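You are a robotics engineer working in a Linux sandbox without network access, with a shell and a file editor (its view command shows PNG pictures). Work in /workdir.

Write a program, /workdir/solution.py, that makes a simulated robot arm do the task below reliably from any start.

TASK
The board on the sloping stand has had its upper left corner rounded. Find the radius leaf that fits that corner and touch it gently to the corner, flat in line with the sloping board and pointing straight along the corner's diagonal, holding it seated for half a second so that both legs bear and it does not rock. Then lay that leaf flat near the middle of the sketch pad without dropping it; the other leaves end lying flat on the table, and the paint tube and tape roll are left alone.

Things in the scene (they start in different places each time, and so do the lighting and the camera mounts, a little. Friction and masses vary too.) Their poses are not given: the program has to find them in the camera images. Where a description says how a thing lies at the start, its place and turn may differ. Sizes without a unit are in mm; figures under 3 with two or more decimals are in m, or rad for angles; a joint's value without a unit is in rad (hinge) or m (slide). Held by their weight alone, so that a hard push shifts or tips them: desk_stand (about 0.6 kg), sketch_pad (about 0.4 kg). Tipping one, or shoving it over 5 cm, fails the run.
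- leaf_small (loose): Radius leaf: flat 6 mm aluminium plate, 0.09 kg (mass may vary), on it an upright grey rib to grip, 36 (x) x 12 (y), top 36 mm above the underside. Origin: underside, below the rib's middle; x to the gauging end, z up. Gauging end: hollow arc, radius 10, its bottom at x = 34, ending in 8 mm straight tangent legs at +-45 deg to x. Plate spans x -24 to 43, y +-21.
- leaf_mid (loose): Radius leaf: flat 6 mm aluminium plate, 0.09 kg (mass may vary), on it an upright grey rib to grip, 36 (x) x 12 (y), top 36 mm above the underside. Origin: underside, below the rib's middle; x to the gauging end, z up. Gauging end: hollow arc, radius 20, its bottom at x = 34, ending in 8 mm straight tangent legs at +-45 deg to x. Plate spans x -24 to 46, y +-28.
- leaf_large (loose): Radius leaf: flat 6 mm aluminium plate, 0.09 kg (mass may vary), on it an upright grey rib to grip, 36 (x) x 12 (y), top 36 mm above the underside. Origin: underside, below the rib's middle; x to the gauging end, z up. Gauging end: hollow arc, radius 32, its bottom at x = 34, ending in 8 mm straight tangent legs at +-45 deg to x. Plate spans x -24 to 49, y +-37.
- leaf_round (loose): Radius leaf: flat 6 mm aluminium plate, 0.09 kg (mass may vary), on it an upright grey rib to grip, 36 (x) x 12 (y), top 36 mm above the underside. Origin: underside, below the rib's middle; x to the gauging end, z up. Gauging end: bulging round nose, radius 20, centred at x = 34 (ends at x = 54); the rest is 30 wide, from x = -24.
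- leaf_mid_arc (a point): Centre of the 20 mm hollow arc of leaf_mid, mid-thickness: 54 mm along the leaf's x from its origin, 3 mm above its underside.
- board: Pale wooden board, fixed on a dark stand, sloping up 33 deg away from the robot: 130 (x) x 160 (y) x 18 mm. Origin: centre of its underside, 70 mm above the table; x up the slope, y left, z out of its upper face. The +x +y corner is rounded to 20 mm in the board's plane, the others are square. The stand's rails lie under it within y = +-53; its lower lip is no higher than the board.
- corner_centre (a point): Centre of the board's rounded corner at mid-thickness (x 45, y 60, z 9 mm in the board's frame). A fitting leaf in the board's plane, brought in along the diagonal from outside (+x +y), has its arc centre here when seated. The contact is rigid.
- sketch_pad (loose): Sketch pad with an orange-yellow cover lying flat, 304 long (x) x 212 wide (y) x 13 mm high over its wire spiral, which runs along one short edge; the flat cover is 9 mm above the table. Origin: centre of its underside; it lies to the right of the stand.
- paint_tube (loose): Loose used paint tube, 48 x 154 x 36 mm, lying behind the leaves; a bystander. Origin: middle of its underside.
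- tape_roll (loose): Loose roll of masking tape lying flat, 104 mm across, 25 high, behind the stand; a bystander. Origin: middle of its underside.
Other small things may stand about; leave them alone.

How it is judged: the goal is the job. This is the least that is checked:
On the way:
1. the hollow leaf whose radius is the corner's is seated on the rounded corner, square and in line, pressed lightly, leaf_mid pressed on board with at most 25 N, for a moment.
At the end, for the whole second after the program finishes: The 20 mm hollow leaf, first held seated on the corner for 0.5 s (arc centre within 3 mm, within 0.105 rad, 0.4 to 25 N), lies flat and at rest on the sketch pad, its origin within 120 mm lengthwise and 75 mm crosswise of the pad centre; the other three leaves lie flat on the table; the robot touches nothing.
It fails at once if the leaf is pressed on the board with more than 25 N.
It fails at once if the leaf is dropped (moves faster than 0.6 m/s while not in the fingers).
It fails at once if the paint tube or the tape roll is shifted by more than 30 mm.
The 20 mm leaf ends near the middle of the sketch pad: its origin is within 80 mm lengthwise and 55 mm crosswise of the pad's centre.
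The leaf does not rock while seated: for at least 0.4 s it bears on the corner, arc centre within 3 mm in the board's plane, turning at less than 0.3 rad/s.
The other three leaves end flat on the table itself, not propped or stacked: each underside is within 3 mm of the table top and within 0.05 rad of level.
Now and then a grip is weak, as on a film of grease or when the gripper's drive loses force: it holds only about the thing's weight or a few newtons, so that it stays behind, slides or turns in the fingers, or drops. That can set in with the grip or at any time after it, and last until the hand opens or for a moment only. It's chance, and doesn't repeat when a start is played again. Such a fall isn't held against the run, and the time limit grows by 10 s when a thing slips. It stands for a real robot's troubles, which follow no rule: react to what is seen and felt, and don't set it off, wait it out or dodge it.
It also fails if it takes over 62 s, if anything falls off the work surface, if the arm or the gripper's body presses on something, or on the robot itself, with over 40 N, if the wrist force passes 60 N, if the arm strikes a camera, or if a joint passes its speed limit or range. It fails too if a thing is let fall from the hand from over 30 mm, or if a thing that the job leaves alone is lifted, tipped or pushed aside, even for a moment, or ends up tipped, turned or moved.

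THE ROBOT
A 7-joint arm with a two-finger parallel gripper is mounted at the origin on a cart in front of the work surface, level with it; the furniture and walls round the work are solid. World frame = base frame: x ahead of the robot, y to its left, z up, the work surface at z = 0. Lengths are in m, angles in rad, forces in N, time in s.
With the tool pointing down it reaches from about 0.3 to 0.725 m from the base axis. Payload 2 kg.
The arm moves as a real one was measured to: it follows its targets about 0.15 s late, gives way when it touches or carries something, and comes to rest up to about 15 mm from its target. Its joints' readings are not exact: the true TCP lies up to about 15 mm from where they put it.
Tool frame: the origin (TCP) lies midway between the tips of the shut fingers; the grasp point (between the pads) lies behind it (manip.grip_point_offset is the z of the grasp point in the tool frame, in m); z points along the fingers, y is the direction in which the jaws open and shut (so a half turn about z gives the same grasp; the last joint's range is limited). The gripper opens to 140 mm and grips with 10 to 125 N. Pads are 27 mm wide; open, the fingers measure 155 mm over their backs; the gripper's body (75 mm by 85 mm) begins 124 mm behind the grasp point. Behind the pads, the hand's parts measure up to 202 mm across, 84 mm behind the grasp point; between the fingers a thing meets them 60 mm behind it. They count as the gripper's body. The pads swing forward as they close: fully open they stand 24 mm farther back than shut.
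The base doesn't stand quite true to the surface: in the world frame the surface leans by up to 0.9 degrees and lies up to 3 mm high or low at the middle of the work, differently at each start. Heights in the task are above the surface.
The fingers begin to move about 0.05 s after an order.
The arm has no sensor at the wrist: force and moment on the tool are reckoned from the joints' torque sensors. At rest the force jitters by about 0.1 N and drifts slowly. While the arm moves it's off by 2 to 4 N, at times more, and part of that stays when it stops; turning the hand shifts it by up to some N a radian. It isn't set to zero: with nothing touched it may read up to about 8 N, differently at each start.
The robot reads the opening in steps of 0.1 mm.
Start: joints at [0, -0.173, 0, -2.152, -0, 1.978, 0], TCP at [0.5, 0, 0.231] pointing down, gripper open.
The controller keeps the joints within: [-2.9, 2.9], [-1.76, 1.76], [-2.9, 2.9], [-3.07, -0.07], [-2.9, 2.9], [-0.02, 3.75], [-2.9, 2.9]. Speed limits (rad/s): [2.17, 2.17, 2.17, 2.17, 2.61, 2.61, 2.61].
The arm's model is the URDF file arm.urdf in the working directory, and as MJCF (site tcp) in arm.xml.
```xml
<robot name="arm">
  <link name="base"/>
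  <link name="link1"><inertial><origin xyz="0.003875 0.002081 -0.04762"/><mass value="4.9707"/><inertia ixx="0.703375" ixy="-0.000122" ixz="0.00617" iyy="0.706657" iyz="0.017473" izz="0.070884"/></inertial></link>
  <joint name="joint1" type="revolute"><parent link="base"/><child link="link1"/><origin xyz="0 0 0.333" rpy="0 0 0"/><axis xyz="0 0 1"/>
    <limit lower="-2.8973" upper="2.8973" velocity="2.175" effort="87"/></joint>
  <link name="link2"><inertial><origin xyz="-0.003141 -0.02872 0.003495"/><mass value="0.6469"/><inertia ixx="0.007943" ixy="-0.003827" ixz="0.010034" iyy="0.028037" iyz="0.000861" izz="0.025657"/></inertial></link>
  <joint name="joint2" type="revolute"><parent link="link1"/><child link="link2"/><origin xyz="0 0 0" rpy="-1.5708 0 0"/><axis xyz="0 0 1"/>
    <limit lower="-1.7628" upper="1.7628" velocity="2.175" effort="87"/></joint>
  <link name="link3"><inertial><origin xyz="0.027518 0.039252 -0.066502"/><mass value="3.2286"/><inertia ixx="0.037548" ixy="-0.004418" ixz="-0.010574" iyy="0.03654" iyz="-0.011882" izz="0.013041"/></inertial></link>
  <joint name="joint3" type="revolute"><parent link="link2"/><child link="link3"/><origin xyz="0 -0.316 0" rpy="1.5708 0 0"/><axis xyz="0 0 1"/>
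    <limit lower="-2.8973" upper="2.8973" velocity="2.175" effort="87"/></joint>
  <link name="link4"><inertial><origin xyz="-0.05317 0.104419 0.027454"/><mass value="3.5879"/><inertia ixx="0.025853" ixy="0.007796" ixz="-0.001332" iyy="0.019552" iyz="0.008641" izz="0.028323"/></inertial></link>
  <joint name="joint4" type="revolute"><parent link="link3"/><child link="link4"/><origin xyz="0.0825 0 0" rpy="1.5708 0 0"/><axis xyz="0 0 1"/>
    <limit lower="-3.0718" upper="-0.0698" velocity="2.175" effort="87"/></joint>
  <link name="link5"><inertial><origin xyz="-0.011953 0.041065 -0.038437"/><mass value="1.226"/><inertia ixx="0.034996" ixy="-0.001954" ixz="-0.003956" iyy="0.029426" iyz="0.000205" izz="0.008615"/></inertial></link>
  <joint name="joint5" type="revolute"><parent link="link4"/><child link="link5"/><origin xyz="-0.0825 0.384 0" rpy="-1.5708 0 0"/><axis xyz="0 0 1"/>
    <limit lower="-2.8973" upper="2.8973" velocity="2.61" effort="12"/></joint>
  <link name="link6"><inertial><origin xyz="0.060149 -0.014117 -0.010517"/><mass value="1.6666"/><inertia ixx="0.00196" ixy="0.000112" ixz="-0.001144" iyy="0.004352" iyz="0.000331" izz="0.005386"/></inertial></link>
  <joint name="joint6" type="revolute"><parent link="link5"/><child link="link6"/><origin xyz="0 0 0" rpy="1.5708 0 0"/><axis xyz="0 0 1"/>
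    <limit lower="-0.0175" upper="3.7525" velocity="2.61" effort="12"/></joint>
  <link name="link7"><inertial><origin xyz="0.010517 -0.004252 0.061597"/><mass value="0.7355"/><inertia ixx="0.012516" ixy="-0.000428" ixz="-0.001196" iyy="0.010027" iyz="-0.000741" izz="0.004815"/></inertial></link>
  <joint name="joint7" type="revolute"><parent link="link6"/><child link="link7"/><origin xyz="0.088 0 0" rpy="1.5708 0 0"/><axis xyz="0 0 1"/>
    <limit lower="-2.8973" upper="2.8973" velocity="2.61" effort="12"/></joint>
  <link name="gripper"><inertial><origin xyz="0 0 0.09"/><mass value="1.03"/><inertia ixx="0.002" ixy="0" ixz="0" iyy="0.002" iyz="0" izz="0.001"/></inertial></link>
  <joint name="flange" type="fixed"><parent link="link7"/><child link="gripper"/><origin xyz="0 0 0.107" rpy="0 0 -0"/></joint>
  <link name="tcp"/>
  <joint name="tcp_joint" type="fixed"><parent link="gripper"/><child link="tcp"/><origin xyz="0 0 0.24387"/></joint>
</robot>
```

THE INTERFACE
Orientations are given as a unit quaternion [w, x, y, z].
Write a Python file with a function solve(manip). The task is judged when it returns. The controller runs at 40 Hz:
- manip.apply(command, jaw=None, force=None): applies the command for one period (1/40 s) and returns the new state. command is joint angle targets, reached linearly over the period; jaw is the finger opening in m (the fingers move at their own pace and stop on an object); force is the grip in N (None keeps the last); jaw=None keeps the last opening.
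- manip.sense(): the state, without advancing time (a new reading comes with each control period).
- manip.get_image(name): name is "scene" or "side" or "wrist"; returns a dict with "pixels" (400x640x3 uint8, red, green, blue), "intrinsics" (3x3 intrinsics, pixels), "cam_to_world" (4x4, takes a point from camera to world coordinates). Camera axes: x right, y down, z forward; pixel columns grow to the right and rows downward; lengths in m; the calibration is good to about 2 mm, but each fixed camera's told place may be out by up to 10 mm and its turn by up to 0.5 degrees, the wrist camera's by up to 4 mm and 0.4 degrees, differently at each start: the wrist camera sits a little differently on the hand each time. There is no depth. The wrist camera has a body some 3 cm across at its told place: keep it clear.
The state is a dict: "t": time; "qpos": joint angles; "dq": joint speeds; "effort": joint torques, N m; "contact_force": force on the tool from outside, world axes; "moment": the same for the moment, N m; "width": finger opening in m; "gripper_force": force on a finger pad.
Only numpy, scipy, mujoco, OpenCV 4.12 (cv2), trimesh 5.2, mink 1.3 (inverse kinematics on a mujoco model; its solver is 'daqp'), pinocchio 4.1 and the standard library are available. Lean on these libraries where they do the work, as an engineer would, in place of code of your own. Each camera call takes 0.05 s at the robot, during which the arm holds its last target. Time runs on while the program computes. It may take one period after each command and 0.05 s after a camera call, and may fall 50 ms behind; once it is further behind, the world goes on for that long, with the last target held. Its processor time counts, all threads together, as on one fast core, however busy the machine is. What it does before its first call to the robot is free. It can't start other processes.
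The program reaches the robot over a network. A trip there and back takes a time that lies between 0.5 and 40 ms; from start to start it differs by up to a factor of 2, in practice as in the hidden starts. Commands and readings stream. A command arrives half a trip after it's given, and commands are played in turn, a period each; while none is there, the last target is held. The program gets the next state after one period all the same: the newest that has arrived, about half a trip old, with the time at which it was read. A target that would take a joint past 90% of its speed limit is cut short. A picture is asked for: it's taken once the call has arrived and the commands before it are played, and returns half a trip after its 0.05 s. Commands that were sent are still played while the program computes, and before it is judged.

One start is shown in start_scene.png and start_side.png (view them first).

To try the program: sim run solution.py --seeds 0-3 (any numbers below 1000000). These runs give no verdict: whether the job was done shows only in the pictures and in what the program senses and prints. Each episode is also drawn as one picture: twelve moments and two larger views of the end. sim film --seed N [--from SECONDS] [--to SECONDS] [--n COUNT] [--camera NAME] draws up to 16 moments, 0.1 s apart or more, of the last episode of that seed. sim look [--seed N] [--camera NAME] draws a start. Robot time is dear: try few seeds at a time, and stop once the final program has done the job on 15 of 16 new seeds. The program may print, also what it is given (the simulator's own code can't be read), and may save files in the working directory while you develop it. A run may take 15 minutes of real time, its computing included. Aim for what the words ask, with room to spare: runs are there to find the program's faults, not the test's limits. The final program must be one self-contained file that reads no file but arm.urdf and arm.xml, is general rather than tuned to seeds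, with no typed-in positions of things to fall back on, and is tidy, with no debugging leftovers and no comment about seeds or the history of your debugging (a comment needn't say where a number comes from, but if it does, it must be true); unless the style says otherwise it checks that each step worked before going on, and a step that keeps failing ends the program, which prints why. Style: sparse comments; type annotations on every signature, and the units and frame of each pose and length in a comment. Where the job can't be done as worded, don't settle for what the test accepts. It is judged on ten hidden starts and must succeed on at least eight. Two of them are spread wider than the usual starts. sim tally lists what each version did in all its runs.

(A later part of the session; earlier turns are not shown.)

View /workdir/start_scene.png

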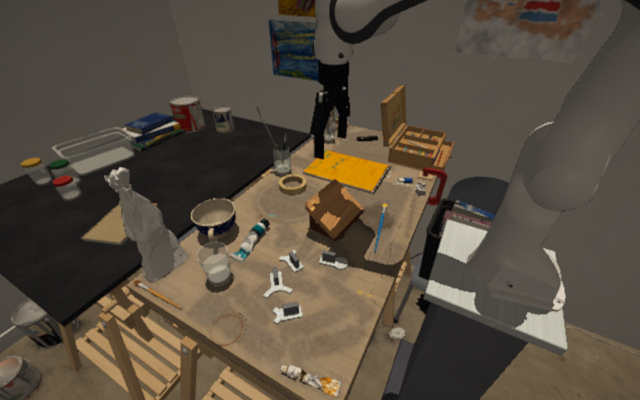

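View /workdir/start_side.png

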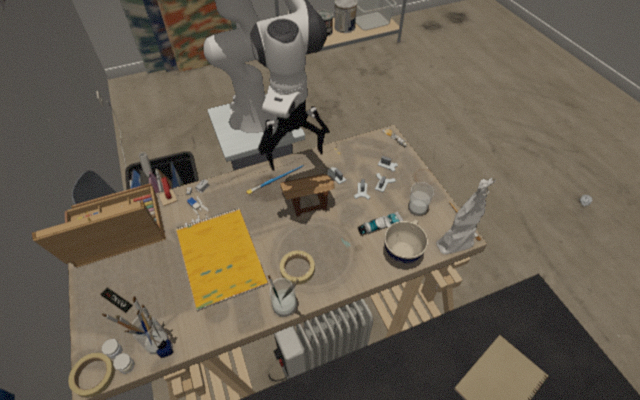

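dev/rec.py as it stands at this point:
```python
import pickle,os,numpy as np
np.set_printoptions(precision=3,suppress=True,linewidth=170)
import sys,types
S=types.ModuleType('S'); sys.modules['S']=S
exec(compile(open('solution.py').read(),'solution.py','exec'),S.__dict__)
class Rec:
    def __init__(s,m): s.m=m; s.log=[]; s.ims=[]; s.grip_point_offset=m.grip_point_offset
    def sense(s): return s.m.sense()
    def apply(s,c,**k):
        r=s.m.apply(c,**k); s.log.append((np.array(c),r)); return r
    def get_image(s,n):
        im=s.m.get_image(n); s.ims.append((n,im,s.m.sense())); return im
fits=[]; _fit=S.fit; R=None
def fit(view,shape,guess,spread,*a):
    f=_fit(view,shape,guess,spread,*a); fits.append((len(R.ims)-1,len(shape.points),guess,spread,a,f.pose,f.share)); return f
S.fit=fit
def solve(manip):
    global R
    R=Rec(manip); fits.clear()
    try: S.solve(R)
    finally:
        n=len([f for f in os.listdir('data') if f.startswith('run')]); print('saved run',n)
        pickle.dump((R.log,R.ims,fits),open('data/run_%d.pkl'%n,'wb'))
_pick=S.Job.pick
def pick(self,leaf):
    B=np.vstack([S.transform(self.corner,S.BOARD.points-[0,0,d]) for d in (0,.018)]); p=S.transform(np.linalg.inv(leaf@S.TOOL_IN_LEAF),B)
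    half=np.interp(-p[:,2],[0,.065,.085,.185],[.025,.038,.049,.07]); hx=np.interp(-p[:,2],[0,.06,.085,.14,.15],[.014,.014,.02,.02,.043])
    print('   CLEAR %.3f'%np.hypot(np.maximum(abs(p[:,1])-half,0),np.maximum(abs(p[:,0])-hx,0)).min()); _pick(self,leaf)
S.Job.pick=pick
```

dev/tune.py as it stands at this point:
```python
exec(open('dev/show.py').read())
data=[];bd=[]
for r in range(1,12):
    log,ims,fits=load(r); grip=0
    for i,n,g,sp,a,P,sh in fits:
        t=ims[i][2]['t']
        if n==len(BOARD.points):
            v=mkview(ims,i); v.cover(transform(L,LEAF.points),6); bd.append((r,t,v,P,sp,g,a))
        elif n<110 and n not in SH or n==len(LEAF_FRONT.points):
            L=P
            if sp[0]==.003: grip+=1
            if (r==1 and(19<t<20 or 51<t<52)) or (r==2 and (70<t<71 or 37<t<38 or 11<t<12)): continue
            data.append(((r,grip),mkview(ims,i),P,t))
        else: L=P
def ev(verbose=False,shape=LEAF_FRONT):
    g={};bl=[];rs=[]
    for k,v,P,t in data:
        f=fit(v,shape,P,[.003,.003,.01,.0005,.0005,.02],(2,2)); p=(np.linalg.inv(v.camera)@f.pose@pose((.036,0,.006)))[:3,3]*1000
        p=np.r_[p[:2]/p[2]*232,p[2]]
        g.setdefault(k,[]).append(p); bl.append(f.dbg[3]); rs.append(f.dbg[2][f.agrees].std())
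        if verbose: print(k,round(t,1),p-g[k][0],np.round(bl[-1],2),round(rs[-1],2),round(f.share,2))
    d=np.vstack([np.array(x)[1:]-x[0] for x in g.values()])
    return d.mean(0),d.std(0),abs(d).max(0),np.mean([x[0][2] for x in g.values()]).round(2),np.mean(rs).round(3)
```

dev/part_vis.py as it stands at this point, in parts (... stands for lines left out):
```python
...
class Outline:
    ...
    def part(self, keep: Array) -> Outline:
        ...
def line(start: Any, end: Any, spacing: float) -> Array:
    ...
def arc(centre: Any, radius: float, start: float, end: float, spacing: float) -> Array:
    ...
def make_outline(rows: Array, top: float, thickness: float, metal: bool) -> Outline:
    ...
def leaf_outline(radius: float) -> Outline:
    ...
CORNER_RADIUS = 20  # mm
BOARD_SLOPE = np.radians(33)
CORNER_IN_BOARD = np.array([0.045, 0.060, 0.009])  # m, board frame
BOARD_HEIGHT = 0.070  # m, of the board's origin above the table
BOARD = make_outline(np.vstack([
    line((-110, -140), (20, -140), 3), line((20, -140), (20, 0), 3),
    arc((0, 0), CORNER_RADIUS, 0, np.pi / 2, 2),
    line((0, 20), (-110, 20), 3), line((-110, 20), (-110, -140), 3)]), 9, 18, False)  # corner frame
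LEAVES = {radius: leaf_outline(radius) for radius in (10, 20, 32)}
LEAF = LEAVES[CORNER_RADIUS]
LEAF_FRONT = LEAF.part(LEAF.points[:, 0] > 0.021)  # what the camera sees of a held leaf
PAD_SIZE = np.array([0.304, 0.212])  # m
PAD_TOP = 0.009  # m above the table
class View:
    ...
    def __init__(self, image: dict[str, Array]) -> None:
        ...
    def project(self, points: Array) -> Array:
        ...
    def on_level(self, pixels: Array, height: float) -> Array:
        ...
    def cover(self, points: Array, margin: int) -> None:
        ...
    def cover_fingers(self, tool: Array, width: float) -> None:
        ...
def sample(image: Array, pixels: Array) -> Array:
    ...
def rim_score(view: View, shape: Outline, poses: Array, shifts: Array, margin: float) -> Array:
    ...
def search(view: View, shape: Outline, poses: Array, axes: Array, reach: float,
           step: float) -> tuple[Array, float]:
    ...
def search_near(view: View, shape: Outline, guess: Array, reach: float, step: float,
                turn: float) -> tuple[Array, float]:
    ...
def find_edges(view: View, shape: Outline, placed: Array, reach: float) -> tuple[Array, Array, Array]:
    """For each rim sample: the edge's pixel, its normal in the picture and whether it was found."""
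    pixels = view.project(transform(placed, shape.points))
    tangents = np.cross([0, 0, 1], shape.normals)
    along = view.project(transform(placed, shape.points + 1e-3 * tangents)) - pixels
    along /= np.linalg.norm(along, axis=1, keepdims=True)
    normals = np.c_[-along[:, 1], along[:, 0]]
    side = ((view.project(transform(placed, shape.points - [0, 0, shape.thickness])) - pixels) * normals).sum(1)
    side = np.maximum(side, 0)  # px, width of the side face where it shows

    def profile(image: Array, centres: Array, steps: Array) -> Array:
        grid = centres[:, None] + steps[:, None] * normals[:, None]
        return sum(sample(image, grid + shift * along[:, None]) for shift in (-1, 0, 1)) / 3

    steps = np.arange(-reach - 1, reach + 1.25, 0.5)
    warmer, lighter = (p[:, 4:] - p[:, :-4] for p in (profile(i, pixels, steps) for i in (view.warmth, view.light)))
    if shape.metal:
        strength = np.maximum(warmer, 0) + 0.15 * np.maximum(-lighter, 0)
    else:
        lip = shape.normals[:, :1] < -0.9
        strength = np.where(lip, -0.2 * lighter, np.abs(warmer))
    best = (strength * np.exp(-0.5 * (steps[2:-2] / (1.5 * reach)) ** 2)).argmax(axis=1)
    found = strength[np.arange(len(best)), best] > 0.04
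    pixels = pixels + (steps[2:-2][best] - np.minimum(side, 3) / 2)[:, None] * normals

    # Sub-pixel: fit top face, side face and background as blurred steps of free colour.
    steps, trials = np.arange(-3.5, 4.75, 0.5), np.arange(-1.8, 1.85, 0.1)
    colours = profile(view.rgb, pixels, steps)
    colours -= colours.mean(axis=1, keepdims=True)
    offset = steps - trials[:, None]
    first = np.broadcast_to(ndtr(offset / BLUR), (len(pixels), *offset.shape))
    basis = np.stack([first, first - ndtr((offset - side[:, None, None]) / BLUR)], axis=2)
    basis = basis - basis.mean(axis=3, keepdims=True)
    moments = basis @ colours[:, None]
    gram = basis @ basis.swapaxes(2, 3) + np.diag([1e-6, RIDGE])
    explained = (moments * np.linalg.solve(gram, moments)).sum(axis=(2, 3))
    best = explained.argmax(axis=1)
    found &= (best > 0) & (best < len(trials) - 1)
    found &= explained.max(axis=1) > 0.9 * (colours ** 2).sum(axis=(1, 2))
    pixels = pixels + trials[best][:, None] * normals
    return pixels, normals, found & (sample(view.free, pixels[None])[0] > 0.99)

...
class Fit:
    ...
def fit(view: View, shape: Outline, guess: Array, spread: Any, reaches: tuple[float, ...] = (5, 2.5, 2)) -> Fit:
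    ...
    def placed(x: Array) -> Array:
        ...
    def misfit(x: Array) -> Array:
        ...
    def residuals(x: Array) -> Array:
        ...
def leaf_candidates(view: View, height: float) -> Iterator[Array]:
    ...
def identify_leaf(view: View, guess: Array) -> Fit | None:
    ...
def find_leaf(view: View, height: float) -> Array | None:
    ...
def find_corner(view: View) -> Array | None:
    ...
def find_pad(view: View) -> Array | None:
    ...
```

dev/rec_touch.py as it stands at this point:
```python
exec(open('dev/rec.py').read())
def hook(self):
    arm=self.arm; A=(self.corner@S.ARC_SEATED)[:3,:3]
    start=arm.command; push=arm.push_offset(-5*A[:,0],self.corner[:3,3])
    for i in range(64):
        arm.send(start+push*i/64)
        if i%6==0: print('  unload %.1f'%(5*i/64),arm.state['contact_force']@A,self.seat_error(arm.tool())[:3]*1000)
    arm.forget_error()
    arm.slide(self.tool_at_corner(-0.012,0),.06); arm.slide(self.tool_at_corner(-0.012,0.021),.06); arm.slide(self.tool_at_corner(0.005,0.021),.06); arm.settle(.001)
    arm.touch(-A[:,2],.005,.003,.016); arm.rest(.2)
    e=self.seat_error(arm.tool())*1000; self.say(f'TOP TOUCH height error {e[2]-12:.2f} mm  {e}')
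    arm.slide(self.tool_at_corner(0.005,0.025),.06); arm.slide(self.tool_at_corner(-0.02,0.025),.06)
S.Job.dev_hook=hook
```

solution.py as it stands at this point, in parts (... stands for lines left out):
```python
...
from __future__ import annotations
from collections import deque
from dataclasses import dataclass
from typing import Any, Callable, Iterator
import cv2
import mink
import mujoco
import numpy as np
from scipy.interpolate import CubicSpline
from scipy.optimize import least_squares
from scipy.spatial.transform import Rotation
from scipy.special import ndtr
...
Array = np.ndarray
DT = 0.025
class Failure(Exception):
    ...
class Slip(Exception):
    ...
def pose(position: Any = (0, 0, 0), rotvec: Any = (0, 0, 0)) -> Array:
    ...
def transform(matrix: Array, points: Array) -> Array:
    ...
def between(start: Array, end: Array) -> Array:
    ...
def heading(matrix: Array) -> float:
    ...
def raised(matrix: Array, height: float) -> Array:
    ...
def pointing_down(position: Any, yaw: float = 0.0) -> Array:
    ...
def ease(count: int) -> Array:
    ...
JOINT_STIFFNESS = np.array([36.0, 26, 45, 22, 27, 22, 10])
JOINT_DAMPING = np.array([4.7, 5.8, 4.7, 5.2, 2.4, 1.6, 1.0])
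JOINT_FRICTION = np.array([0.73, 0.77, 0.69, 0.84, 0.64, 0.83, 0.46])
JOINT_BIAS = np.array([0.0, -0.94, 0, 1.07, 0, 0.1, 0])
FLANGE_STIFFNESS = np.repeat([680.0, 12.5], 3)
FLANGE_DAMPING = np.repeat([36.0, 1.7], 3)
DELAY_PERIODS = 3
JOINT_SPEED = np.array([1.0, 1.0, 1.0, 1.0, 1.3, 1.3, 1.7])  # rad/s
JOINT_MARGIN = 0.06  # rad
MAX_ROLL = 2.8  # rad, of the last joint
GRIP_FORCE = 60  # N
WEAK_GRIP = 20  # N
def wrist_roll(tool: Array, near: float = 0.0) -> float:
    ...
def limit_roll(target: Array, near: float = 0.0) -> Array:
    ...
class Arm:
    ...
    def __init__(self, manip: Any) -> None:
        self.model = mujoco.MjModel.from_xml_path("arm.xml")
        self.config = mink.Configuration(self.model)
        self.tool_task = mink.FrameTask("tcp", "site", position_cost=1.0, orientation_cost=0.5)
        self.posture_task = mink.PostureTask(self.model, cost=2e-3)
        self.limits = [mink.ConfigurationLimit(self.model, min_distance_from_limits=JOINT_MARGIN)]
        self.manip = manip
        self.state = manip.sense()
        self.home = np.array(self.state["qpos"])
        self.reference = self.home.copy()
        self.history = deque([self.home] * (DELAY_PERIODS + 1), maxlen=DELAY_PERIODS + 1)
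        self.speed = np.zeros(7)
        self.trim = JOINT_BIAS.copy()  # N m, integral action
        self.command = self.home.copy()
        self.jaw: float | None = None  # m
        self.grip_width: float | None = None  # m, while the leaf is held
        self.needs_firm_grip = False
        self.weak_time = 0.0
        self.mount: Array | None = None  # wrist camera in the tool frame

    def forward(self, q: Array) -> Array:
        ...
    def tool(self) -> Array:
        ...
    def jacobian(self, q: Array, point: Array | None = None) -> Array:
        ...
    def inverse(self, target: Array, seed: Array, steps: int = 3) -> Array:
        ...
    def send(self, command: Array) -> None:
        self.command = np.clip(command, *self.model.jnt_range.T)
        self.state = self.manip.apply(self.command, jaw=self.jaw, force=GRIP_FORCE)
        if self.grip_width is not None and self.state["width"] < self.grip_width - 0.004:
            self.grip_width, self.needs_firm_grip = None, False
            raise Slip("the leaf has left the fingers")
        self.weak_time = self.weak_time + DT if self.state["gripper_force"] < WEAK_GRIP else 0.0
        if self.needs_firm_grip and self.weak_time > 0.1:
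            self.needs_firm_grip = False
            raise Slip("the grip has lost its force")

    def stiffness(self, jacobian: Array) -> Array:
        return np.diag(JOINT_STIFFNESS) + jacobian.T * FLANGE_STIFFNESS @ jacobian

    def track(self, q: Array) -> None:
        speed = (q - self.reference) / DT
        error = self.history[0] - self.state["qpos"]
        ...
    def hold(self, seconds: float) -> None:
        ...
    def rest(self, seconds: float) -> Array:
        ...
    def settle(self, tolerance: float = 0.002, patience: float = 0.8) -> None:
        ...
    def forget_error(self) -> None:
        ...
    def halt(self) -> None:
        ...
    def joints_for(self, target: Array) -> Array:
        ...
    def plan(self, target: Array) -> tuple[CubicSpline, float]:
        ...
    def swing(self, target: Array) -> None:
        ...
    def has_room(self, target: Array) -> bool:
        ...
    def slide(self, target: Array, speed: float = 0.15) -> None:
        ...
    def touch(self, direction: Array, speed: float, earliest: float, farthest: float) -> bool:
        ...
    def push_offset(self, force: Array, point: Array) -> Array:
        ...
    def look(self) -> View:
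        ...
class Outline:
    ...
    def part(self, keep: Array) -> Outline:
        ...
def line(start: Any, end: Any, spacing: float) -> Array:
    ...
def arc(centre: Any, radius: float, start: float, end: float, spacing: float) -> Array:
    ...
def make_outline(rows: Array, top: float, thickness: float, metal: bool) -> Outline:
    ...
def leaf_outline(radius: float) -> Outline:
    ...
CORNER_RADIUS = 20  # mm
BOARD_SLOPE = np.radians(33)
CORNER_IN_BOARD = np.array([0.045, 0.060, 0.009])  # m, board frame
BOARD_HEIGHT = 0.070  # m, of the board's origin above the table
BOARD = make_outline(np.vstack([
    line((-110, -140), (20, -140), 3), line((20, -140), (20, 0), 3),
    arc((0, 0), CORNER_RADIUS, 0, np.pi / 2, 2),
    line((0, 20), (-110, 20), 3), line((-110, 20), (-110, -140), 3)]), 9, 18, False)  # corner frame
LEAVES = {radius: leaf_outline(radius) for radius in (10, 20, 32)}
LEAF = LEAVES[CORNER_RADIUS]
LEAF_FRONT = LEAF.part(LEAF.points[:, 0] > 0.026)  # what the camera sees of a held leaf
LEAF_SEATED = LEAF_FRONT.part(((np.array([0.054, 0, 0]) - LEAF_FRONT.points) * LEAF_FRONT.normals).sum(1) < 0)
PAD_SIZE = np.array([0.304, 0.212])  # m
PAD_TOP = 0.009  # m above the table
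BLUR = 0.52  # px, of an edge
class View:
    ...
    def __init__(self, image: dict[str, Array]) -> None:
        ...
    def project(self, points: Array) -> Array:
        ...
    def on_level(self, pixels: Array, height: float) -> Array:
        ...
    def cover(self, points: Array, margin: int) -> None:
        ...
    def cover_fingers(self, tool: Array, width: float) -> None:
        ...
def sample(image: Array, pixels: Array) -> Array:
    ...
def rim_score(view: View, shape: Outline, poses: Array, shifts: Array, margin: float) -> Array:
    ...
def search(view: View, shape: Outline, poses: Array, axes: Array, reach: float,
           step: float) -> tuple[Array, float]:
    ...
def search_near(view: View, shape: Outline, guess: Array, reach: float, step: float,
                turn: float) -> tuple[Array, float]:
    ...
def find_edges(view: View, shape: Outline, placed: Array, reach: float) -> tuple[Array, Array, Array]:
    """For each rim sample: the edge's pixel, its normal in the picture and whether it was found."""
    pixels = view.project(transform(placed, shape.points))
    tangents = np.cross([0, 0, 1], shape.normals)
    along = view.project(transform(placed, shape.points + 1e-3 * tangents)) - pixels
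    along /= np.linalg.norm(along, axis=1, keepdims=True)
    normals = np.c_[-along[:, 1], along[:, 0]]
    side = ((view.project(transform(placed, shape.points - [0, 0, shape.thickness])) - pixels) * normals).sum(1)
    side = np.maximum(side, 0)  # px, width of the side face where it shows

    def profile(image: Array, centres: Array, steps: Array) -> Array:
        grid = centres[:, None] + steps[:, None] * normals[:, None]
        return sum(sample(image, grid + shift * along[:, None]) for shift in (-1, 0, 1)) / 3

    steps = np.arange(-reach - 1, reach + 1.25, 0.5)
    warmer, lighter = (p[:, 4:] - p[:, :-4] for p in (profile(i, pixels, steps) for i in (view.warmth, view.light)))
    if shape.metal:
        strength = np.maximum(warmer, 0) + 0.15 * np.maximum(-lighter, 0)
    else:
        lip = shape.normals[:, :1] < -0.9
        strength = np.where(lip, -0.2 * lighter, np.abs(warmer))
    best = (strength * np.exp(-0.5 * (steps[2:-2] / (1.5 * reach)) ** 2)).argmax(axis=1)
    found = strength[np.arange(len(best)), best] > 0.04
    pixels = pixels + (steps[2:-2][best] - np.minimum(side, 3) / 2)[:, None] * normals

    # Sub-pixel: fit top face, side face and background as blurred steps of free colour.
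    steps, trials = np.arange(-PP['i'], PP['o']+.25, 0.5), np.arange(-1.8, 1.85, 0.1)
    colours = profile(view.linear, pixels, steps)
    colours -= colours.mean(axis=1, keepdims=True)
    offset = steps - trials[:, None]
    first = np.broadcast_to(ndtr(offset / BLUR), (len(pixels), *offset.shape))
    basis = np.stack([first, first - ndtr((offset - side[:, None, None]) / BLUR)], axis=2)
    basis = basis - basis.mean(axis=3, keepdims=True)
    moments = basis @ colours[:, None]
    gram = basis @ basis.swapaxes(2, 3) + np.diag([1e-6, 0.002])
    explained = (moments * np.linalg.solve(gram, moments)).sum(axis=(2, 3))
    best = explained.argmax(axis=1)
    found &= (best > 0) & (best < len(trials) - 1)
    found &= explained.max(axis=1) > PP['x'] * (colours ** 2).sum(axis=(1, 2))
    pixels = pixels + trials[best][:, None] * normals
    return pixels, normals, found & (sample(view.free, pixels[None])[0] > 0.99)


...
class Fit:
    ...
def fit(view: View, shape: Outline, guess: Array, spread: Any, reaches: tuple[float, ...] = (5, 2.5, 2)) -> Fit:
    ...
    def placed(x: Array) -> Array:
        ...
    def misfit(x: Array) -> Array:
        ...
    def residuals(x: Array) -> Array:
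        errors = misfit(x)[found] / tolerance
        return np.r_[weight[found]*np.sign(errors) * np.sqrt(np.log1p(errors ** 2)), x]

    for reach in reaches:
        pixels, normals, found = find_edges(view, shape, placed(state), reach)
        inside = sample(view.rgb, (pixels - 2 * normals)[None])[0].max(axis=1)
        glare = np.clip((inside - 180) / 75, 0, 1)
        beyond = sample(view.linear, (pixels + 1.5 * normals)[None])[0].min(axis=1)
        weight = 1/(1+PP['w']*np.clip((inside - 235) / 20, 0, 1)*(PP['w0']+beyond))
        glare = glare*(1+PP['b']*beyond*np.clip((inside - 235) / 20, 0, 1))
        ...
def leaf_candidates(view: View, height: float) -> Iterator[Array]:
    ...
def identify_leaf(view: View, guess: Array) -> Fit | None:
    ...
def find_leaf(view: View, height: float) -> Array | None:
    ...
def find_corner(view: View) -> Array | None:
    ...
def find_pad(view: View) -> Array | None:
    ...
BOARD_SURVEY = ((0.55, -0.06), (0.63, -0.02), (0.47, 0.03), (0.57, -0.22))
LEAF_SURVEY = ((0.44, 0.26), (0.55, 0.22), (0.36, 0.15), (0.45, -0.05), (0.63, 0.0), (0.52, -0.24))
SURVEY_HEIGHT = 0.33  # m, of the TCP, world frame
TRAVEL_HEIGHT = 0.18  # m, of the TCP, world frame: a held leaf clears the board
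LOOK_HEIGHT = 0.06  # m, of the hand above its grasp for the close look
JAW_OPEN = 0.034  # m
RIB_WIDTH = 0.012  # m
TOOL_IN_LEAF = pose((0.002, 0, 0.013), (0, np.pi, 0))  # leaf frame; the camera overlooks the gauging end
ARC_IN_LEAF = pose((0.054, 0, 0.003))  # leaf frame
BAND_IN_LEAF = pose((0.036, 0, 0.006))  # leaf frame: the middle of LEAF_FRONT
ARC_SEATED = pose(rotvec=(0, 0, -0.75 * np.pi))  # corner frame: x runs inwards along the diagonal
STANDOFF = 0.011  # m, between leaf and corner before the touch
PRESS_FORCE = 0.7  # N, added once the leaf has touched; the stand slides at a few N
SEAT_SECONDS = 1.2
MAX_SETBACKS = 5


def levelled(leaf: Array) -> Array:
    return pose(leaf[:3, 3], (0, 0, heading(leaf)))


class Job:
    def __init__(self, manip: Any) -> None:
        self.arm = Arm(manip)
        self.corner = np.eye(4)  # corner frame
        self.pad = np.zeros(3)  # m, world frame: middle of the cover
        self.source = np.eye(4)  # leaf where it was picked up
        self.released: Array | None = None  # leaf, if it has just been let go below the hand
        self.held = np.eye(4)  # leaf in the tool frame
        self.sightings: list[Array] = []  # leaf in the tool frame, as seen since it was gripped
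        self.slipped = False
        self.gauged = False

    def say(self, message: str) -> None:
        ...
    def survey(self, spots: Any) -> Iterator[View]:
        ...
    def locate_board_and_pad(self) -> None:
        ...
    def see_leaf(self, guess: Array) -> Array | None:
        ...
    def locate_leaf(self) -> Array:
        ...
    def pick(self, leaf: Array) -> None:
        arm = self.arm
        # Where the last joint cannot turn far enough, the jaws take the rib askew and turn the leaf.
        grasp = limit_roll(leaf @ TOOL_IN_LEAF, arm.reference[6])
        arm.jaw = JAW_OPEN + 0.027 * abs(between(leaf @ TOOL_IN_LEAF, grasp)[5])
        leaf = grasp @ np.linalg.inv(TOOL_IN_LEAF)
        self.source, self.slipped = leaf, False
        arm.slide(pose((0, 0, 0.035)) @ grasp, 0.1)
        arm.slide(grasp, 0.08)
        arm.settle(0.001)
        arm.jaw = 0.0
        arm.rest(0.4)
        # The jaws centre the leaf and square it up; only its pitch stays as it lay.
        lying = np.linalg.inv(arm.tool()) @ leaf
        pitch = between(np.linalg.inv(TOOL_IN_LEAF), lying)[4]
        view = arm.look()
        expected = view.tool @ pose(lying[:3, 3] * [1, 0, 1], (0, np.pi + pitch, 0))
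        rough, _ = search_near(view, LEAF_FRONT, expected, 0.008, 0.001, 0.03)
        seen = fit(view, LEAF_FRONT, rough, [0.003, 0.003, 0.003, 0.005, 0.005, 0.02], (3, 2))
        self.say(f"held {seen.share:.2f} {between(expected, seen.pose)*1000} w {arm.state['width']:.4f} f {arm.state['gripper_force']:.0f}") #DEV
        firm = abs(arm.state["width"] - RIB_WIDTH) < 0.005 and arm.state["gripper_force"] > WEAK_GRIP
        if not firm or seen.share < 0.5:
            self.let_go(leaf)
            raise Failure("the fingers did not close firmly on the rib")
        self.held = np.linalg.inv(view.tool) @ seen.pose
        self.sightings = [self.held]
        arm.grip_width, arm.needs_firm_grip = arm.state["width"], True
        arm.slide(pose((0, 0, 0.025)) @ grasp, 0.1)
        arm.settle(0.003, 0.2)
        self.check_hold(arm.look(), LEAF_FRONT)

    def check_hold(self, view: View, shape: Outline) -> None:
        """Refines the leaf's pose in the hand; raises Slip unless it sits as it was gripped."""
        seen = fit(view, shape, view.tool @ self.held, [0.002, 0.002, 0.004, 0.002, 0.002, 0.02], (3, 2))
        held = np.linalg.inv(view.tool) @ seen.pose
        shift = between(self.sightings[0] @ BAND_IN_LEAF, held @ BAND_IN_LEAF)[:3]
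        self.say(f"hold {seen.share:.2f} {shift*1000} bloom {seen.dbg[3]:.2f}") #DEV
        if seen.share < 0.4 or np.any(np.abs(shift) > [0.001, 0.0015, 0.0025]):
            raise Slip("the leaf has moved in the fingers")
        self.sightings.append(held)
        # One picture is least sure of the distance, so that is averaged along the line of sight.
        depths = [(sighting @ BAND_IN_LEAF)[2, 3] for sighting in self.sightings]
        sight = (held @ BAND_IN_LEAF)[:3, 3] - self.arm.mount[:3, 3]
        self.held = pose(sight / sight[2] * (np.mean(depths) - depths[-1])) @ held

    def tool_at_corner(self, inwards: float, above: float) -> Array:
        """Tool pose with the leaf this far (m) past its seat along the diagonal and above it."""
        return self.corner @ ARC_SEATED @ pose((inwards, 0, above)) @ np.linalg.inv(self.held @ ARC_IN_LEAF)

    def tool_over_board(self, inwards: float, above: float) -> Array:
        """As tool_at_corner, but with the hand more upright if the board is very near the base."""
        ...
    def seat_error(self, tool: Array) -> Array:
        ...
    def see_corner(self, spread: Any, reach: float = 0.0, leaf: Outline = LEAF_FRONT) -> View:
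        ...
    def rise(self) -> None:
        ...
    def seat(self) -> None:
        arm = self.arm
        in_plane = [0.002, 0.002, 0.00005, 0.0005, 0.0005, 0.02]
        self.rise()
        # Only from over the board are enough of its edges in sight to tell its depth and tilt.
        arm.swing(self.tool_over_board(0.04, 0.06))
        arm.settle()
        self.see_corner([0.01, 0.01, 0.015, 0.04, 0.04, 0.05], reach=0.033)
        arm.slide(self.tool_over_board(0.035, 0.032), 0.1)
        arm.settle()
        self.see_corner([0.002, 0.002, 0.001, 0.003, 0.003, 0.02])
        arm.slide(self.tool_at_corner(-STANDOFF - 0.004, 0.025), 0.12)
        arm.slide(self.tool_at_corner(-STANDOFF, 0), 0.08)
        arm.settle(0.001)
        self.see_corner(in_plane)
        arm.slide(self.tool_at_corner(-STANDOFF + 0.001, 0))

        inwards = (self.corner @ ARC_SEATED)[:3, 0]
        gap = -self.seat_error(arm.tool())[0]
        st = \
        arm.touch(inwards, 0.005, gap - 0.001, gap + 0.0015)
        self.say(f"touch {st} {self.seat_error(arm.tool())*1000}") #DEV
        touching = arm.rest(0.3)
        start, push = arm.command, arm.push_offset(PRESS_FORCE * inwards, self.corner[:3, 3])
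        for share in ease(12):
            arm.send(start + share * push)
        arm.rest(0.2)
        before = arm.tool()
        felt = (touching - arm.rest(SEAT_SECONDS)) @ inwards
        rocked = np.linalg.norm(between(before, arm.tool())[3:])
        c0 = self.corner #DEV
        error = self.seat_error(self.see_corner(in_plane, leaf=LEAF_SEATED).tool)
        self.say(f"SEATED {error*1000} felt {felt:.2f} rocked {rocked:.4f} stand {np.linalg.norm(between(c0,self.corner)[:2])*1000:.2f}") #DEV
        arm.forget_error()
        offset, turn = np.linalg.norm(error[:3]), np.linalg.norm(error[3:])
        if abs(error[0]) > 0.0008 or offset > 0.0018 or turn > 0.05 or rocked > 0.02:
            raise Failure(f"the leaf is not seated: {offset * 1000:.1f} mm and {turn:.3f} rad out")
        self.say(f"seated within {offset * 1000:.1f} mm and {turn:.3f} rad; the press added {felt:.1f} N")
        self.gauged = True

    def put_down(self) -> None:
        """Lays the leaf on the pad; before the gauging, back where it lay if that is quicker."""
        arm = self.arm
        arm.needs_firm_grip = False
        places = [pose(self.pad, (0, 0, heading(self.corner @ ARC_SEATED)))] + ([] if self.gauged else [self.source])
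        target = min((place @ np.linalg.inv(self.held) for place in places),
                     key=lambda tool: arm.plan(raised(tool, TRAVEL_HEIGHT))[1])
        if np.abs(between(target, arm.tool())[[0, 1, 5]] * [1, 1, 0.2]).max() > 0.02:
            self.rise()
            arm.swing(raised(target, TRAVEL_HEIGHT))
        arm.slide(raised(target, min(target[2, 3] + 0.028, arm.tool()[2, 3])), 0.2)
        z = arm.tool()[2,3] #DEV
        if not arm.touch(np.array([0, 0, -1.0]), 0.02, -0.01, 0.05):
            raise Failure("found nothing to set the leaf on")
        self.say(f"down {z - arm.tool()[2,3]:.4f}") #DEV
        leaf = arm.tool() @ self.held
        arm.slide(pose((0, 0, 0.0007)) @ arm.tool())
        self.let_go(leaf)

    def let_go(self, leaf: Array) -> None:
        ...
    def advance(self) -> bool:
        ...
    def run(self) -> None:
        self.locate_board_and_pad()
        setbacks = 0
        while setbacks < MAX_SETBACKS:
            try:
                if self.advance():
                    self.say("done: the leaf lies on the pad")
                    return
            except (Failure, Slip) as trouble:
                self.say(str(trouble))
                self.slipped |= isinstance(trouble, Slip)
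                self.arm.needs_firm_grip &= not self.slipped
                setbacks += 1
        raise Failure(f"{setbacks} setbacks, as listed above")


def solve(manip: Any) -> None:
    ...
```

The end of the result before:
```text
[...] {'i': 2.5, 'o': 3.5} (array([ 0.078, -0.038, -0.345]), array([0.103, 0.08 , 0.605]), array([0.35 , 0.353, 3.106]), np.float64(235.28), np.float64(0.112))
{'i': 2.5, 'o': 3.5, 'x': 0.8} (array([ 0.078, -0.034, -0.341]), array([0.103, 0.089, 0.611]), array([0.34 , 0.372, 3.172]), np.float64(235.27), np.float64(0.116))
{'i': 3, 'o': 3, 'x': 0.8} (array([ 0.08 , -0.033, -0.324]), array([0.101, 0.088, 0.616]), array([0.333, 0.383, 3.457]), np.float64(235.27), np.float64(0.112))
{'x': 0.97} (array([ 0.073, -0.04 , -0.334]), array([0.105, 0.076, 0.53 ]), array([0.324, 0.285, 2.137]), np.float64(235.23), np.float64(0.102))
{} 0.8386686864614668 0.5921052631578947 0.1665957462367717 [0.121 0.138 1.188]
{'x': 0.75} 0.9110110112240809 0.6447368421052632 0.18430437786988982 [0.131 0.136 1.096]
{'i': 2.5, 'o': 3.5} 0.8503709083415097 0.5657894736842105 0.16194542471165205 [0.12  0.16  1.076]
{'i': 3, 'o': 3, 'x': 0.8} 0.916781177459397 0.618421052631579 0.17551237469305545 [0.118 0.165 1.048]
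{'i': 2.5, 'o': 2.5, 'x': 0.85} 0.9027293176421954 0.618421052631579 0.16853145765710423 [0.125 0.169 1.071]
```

```bash
cd /workdir; python - <<'E'
exec(open('dev/show.py').read())
for r in range(3,12):
    log,ims,fits=load(r)
    T=[(ims[f[0]][2]['t'],f[5]) for f in fits if f[1]==len(BOARD.points) and f[3][2]<1e-4]
    (t0,_),(t1,C)=T[-2:]; u=(C@ARC_SEATED)[:3,0]
    F=lambda a,b: np.mean([s['contact_force']@u for c,s in log if a<s['t']<b])
    print(r,'contact est %.2f'%(F(t0,t0+1.9)-F(t1-1,t1)),end='  widths')
    w=[];
    for c,s in log:
        if s['gripper_force']>40: w.append(s['width'])
        elif w: print(np.round([min(w[8:] or w)*1e3,max(w[8:] or w)*1e3],2),end=''); w=[]
    print()
E
```

```text
3 contact est 0.11  widths[9.3 9.3]
4 contact est 1.84  widths[ 9.43 10.35][9.43 9.43]
5 contact est 3.69  widths[9.04 9.04][9.17 9.17]
6 contact est 0.87  widths[8.91 8.91]
7 contact est -0.35  widths[9.3 9.3]
8 contact est 3.17  widths[9.04 9.04][9.17 9.17]
9 contact est 1.45  widths[8.91 9.43][9.43 9.43]
10 contact est 0.35  widths[9.17 9.17]
11 contact est 1.84  widths[9.04 9.04]
```

```bash
cd /workdir; python - <<'E'
exec(open('dev/ed.py').read())
s=open('solution.py').read()
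s=''.join(l for l in s.splitlines(True) if not l.lstrip().startswith(('beyond =','weight = 1/','glare = glare*','PP=dict')))
open('solution.py','w').write(s)
sub(("weight[found]*",""),("np.arange(-PP['i'], PP['o']+.25, 0.5)","np.arange(-3.5, 4.75, 0.5)"),("PP['x'] *","(0.9 if shape.metal else 0.78) *"),
("        self.weak_time = 0.0\n",""),
("PRESS_FORCE = 0.7","PRESS_FORCE = 0.8"),
("target[2, 3] + 0.028","target[2, 3] + 0.035"),("0.02, -0.01, 0.05)","0.02, -0.01, 0.06)"),
("gap - 0.001, gap + 0.0015","0.003, gap + 0.0015"),
("""        raise Failure(f"{setbacks} setbacks, as listed above")
""",""),
("""        while setbacks < MAX_SETBACKS:
""","        while True:\n"),
("                setbacks += 1\n","""                setbacks += 1
                if setbacks == MAX_SETBACKS:
                    raise Failure(f"{setbacks} setbacks, the last: {trouble}") from trouble
"""),
("MAX_SETBACKS = 5","MAX_SETBACKS = 6"),
)
block("        if self.grip_width is not None and","    def stiffness(",'''        if self.grip_width is None:
            return
        change = self.state["width"] - self.grip_width
        if change < -0.004:
            self.grip_width = None
            raise Slip("the leaf has left the fingers")
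        if self.needs_firm_grip and (self.state["gripper_force"] < WEAK_GRIP or abs(change) > 0.00035):
            raise Slip("the grip has given way")

''')
block("    def check_hold(","    def tool_at_corner(",'''    def check_hold(self, view: View, shape: Outline) -> None:
        """Refines the leaf's pose in the hand; raises Slip unless it sits as it was gripped."""
        seen = fit(view, shape, view.tool @ self.held, [0.002, 0.002, 0.004, 0.002, 0.002, 0.02], (3, 2))
        held = np.linalg.inv(view.tool) @ seen.pose
        self.sightings.append(transform(held, BAND_IN_LEAF) - self.arm.mount[:3, 3])
        first, last = self.sightings[0], self.sightings[-1]
        # A picture fixes the line of sight much better than the distance along it.
        across = last[:2] * first[2] / last[2] - first[:2]
        self.say(f"hold {seen.share:.2f} {across*1000} {(last[2]-first[2])*1000:.2f} bloom {seen.dbg[3]:.2f}") #DEV
        if seen.share < 0.4 or np.any(np.abs(across) > [0.0007, 0.0012]) or last[2] - first[2] > 0.0025:
            raise Slip("the leaf has moved in the fingers")
        distance = np.median([sighting[2] for sighting in self.sightings])
        self.held = pose(last * (distance / last[2] - 1)) @ held

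''')
sub(("self.sightings = [self.held]","self.sightings = [transform(self.held, BAND_IN_LEAF) - arm.mount[:3, 3]]"),
("BAND_IN_LEAF = pose((0.036, 0, 0.006))  # leaf frame","BAND_IN_LEAF = np.array([0.036, 0, 0.006])  # m, leaf frame"),
("# leaf in the tool frame, as seen since it was gripped","# m, tool axes: camera to the leaf's band, during this grip"),
("                self.arm.needs_firm_grip &= not self.slipped\n","                if self.slipped:\n                    self.arm.needs_firm_grip = False\n"))
E
cat > dev/rec_drop.py <<'E'
exec(open('dev/rec.py').read())
_apply=Rec.apply
def apply(s,c,**k):
    st=s.m.sense()
    if st['gripper_force']>40 and not hasattr(s,'z0'): s.z0=None; s.t0=st['t']; s.arm=S.Arm(s.m); s.z0=s.arm.forward(st['qpos'])[2,3]; s.t1=None
    if hasattr(s,'z0'):
        if s.t1 is None and s.arm.forward(st['qpos'])[2,3]>s.z0+.003: s.t1=st['t']; print('forced release',s.t1)
        if s.t1 and st['t']<s.t1+.25: k['jaw']=.018
    return _apply(s,c,**k)
Rec.apply=apply
E
sim run dev/rec_drop.py --seeds 16; sim run dev/rec.py --seeds 17-21 | grep -v -e merit -e '   pad' -e drawn
```

```text
seed 16: ran (37.99 s, 1.88 s of it while the program computed)
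  peaks (forces smoothed over 0.04 s; joint_speed as a share of its limit): {'wrist_N': 4.71, 'joint_speed': 0.77}
  printed:
       corner 0.635313868522644 [ 0.437 -0.066  0.07 ] 0.0875
       pad [ 0.576 -0.274] [0.301 0.22 ]
      0.9 s  corner at [ 0.464 -0.003  0.102], pad at [ 0.576 -0.274  0.009]
       merit {10: 0.46, 20: 1.0, 32: 0.18} [0.475 0.295]
      2.6 s  20 mm leaf at [0.475 0.293 0.005], heading -0.99
      6.5 s  close 0.92 [-15.53    0.597   2.101   6.058 -27.109   9.865]
       CLEAR 0.245
      8.5 s  held 1.00 [-1.587  1.444  2.814  0.715 -0.429  2.329] w 0.0092 f 61
    forced release 8.7583
      8.8 s  the grip has given way
      9.1 s  the leaf has left the fingers
       merit {10: 0.44, 20: 1.0, 32: 0.18} [0.478 0.294]
     12.4 s  20 mm leaf at [0.477 0.294 0.011], heading -1.00
     16.1 s  close 0.92 [-14.26    1.678  -4.343  16.321 -17.799   8.545]
       CLEAR 0.245
     18.1 s  held 1.00 [-1.852  1.5    2.144  0.692 -0.596  0.701] w 0.0092 f 61
     18.9 s  hold 0.95 [0.002 0.001] -0.42 bloom 0.10
     22.4 s  hold 0.90 [-0.119  0.129] -1.45 bloom -0.05
     22.4 s  board 0.93 [-14.604  -5.532   9.363   3.713  17.798  32.924] edges [38, 24, 37, 29] slope 0.015
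     23.3 s  hold 0.98 [-0.115  0.123] -1.74 bloom -0.01
     23.3 s  board 0.95 [-0.899 -0.762 -0.331 -0.749 -0.112 -0.04 ] edges [39, 24, 26, 17] slope 0.015
     24.8 s  hold 0.96 [-0.131  0.057] -1.94 bloom 0.08
     24.8 s  board 0.94 [-1.926 -2.126 -0.002  0.013 -0.003 -1.624] edges [37, 33, 2, 0] slope 0.015
     27.1 s  touch True [-0.937 -0.193  0.013  0.001  0.688  0.151]
     29.2 s  hold 0.92 [-0.107  0.059] -1.96 bloom -0.04
     29.2 s  board 0.82 [ 0.176  0.127 -0.003  0.015  0.015 -0.74 ] edges [37, 20, 5, 0] slope 0.015
     29.2 s  SEATED [-0.385 -0.401  0.33   0.062  1.016  0.177] felt -0.04 rocked 0.0001 stand 0.22
     29.2 s  seated within 0.6 mm and 0.001 rad; the press added -0.0 N
     35.0 s  down 0.0213
     36.6 s  close 0.79 [  1.952   0.438  -2.571  17.496 -33.524  -6.976]
     36.6 s  done: the leaf lies on the pad
    saved run 12
seed 16 drawn, picture: /workdir/pics/film_23_16.png
1 run
seed 17: ran (27.71 s, 1.41 s of it while the program computed)
  peaks (forces smoothed over 0.04 s; joint_speed as a share of its limit): {'wrist_N': 5.86, 'joint_speed': 0.78}
  printed:
       corner 0.7433295845985413 [ 0.511 -0.066  0.07 ] -0.07499999999999998
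      1.0 s  corner at [ 0.548 -0.009  0.102], pad at [ 0.531 -0.336  0.009]
      2.6 s  20 mm leaf at [0.425 0.162 0.007], heading -1.91
      6.0 s  close 0.87 [-7.026 -2.025  0.23   5.574 -5.28  17.517]
       CLEAR 0.125
      7.9 s  held 0.89 [-1.182  1.978  1.443  1.487  0.111 -9.49 ] w 0.0092 f 61
      8.6 s  hold 0.92 [ 0.004 -0.003] 0.00 bloom 0.51
     11.7 s  hold 0.98 [-0.029 -0.101] -0.71 bloom 0.17
     11.7 s  board 0.93 [-12.335  -5.285   6.509  -1.816  31.897   0.998] edges [31, 29, 34, 25] slope 0.022
     12.6 s  hold 1.00 [-0.05  -0.099] -0.72 bloom 0.12
     12.6 s  board 0.94 [-0.408 -0.853 -0.022  0.025 -0.483  0.29 ] edges [35, 29, 23, 13] slope 0.021
     14.1 s  hold 0.98 [-0.077 -0.177] -0.96 bloom 0.25
     14.1 s  board 0.95 [ 1.089  0.161 -0.    -0.     0.003  2.678] edges [36, 38, 0, 0] slope 0.021
     16.7 s  touch True [-0.356 -0.294 -0.094 -0.312  1.259  0.109]
     18.7 s  hold 1.00 [-0.019 -0.055] -1.52 bloom 0.07
     18.7 s  board 0.88 [ 0.008 -0.092 -0.008  0.039  0.065 -1.996] edges [34, 30, 3, 0] slope 0.021
     18.7 s  SEATED [-0.211 -0.14   0.044  0.232  3.062  0.109] felt 0.61 rocked 0.0000 stand 0.09
     18.7 s  seated within 0.3 mm and 0.003 rad; the press added 0.6 N
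     24.6 s  down 0.0296
     26.2 s  close 0.90 [  2.24   -0.454  -0.879  10.528 -10.278   5.318]
     26.2 s  done: the leaf lies on the pad
    saved run 13
seed 18: ran (27.66 s, 1.49 s of it while the program computed)
  peaks (forces smoothed over 0.04 s; joint_speed as a share of its limit): {'wrist_N': 5.09, 'joint_speed': 0.74}
  printed:
       corner 0.740606963634491 [ 0.477 -0.057  0.07 ] -0.21249999999999994
      1.0 s  corner at [ 0.522 -0.005  0.102], pad at [ 0.547 -0.33   0.009]
      2.8 s  20 mm leaf at [0.474 0.251 0.005], heading 2.35
      5.7 s  close 0.89 [ 9.977 -2.043  3.896  1.052 15.861 16.569]
       CLEAR 0.196
      7.7 s  held 0.98 [ 1.995  0.443 -0.425  0.383  1.167 -3.882] w 0.0090 f 61
      8.4 s  hold 0.93 [ 0.025 -0.02 ] -0.01 bloom 0.35
     11.9 s  hold 0.98 [ 0.002 -0.203] -0.30 bloom 0.25
     11.9 s  board 0.95 [-12.535 -11.42   12.073  -2.884  39.267  24.734] edges [32, 34, 32, 22] slope 0.026
     12.7 s  hold 0.96 [-0.003 -0.19 ] -0.20 bloom 0.23
     12.7 s  board 0.86 [-0.025 -1.112  0.016  1.343  1.235  0.216] edges [33, 26, 22, 8] slope 0.028
     14.3 s  hold 0.92 [-0.053 -0.232] -0.95 bloom 0.33
     14.3 s  board 0.96 [ 1.113  0.017 -0.     0.001 -0.011  0.539] edges [36, 37, 0, 0] slope 0.028
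     16.8 s  touch True [-0.496 -0.297 -0.055 -0.393  1.525  0.105]
     18.8 s  hold 0.92 [ 0.034 -0.127] -1.51 bloom 0.06
     18.8 s  board 0.93 [-0.039  0.016 -0.004  0.018  0.036 -1.611] edges [34, 33, 2, 0] slope 0.028
     18.8 s  SEATED [-0.337 -0.259  0.347 -0.042  2.738  1.523] felt 1.80 rocked 0.0000 stand 0.04
     18.8 s  seated within 0.5 mm and 0.003 rad; the press added 1.8 N
     24.7 s  down 0.0244
     26.3 s  close 0.97 [  1.989   2.426  -1.939  11.001 -12.04  -25.449]
     26.3 s  done: the leaf lies on the pad
    saved run 14
seed 19: ran (31.93 s, 0.96 s of it while the program computed)
  peaks (forces smoothed over 0.04 s; joint_speed as a share of its limit): {'wrist_N': 6.84, 'joint_speed': 0.78}
  printed:
       corner 0.7627098560333252 [ 0.46  -0.044  0.07 ] -0.19999999999999996
      0.9 s  corner at [0.505 0.008 0.102], pad at [ 0.536 -0.256  0.009]
      2.6 s  20 mm leaf at [0.435 0.145 0.006], heading 2.34
      5.2 s  close 0.96 [  9.61   -4.623  -2.117  -9.405 -14.107  15.418]
       CLEAR 0.078
      7.2 s  held 1.00 [ 1.605  3.353 -0.336 -0.74   0.89  -8.111] w 0.0092 f 61
      7.5 s  the grip has given way
      8.9 s  down 0.0138
     10.5 s  close 0.96 [ -3.263   0.664  -7.802 -10.076  -5.969   2.497]
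       CLEAR 0.076
     12.5 s  held 1.00 [ 2.265  3.332  0.399  0.796 -0.002 -7.098] w 0.0092 f 61
     13.3 s  hold 1.00 [0.006 0.022] 0.05 bloom -0.04
     16.2 s  hold 0.95 [-0.03  -0.147] 0.10 bloom 0.31
     16.2 s  board 0.98 [-13.292  -6.566   4.128   3.754  21.044   2.936] edges [34, 32, 36, 27] slope 0.018
     17.0 s  hold 0.98 [-0.017 -0.146] 0.25 bloom 0.30
     17.0 s  board 0.94 [-0.591 -2.321 -0.188 -2.154  2.328  0.637] edges [34, 28, 22, 14] slope 0.018
     18.6 s  hold 0.82 [-0.057 -0.211] -0.05 bloom 0.38
     18.6 s  board 0.64 [ 0.436  0.057  0.    -0.001  0.01  -0.796] edges [35, 13, 0, 0] slope 0.018
     21.3 s  touch True [ 0.157 -0.362  0.044 -0.495  1.736  0.51 ]
     23.3 s  hold 0.76 [-0.008 -0.083] -1.09 bloom 0.08
     23.3 s  board 0.76 [ 0.767 -0.14   0.001 -0.009  0.007  1.21 ] edges [36, 16, 4, 0] slope 0.018
     23.3 s  SEATED [-0.183 -0.037  0.295  0.053  4.66  -1.179] felt -0.15 rocked 0.0002 stand 0.78
     23.3 s  seated within 0.3 mm and 0.005 rad; the press added -0.2 N
     28.9 s  down 0.0313
     30.5 s  close 0.93 [  2.439   1.643  -1.085   8.768 -20.669 -12.704]
     30.5 s  done: the leaf lies on the pad
    saved run 16
seed 20: ran (28.93 s, 1.51 s of it while the program computed)
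  peaks (forces smoothed over 0.04 s; joint_speed as a share of its limit): {'wrist_N': 4.99, 'joint_speed': 0.76}
  printed:
       corner 0.7061309814453125 [ 0.457 -0.088  0.07 ] -0.11249999999999995
      1.0 s  corner at [ 0.497 -0.032  0.102], pad at [ 0.551 -0.297  0.009]
      2.7 s  20 mm leaf at [0.444 0.149 0.011], heading -0.64
      7.3 s  close 0.93 [ -8.691   7.242  -6.754   5.653 -40.668  19.463]
       CLEAR 0.126
      9.4 s  held 0.98 [-2.168  0.856  2.485  0.853 -0.353  3.531] w 0.0092 f 61
     10.2 s  hold 0.99 [0.01  0.005] 0.05 bloom 0.11
     13.3 s  hold 0.99 [-0.166  0.189] -0.27 bloom 0.07
     13.3 s  board 0.98 [-10.178 -11.453  10.165  26.362  15.801   7.227] edges [30, 34, 36, 25] slope 0.030
     14.2 s  hold 1.00 [-0.174  0.178] -0.43 bloom 0.07
     14.2 s  board 0.98 [-0.579 -0.979 -0.376 -2.377  1.159  0.667] edges [36, 29, 27, 16] slope 0.029
     15.7 s  hold 0.97 [-0.169  0.228] -0.54 bloom 0.17
     15.7 s  board 0.99 [ 0.157 -1.14   0.005 -0.024 -0.077 -1.058] edges [39, 38, 1, 0] slope 0.029
     18.3 s  touch True [-0.631 -0.392  0.005 -0.175  1.786  0.37 ]
     20.4 s  hold 0.96 [-0.112  0.194] -3.25 bloom -0.25
     20.4 s  board 0.94 [ 0.706  0.151  0.006 -0.035 -0.029 -0.51 ] edges [34, 32, 6, 0] slope 0.029
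     20.4 s  SEATED [-0.385 -0.242  0.284  1.009  3.16   2.539] felt 2.72 rocked 0.0002 stand 0.72
     20.4 s  seated within 0.5 mm and 0.004 rad; the press added 2.7 N
     25.9 s  down 0.0213
     27.5 s  close 0.76 [  1.993   0.807  -2.512  10.491 -34.551   0.945]
     27.5 s  done: the leaf lies on the pad
    saved run 15
seed 21: ran (29.32 s, 1.49 s of it while the program computed)
  peaks (forces smoothed over 0.04 s; joint_speed as a share of its limit): {'wrist_N': 4.09, 'joint_speed': 0.77}
  printed:
       corner 0.7990930080413818 [ 0.637 -0.134  0.07 ] -0.17499999999999996
      0.9 s  corner at [ 0.68  -0.081  0.102], pad at [ 0.64  -0.342  0.009]
      2.6 s  20 mm leaf at [0.395 0.358 0.   ], heading 1.40
      6.5 s  close 0.87 [ 8.912  5.648  6.091 -5.516  0.96   9.119]
       CLEAR 0.430
      8.4 s  held 0.95 [1.104 0.611 0.196 0.326 0.79  0.688] w 0.0092 f 61
      9.3 s  hold 0.91 [-0.021 -0.054] -0.35 bloom -0.08
     13.5 s  hold 0.97 [-0.246 -0.147] -0.81 bloom 0.13
     13.5 s  board 0.94 [-11.918  -9.177   7.997   1.962  -1.646   8.324] edges [27, 32, 33, 25] slope 0.000
     14.4 s  hold 0.99 [-0.269 -0.154] -0.56 bloom 0.15
     14.4 s  board 0.93 [ 0.003 -0.032 -0.125  0.12  -0.49  -0.194] edges [31, 28, 24, 14] slope -0.000
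     16.0 s  hold 0.99 [-0.352 -0.187] -0.93 bloom 0.02
     16.0 s  board 0.81 [ 0.324  0.473  0.    -0.001  0.005 -0.44 ] edges [36, 26, 0, 0] slope -0.000
     18.5 s  touch True [-0.384 -0.459 -0.144 -0.216  1.781 -0.293]
     20.6 s  hold 0.86 [-0.061 -0.037] -3.47 bloom -0.01
     20.6 s  board 0.76 [ 0.847  0.181 -0.001  0.003  0.026  0.167] edges [27, 26, 5, 0] slope 0.000
     20.6 s  SEATED [-0.431  0.022  0.29   0.528  3.588  7.932] felt 1.17 rocked 0.0002 stand 0.87
     20.6 s  seated within 0.5 mm and 0.009 rad; the press added 1.2 N
     26.3 s  down 0.0231
     27.9 s  close 0.86 [  3.031   1.647  -2.053  17.352 -53.868 -17.144]
     27.9 s  done: the leaf lies on the pad
    saved run 17
5 run
```

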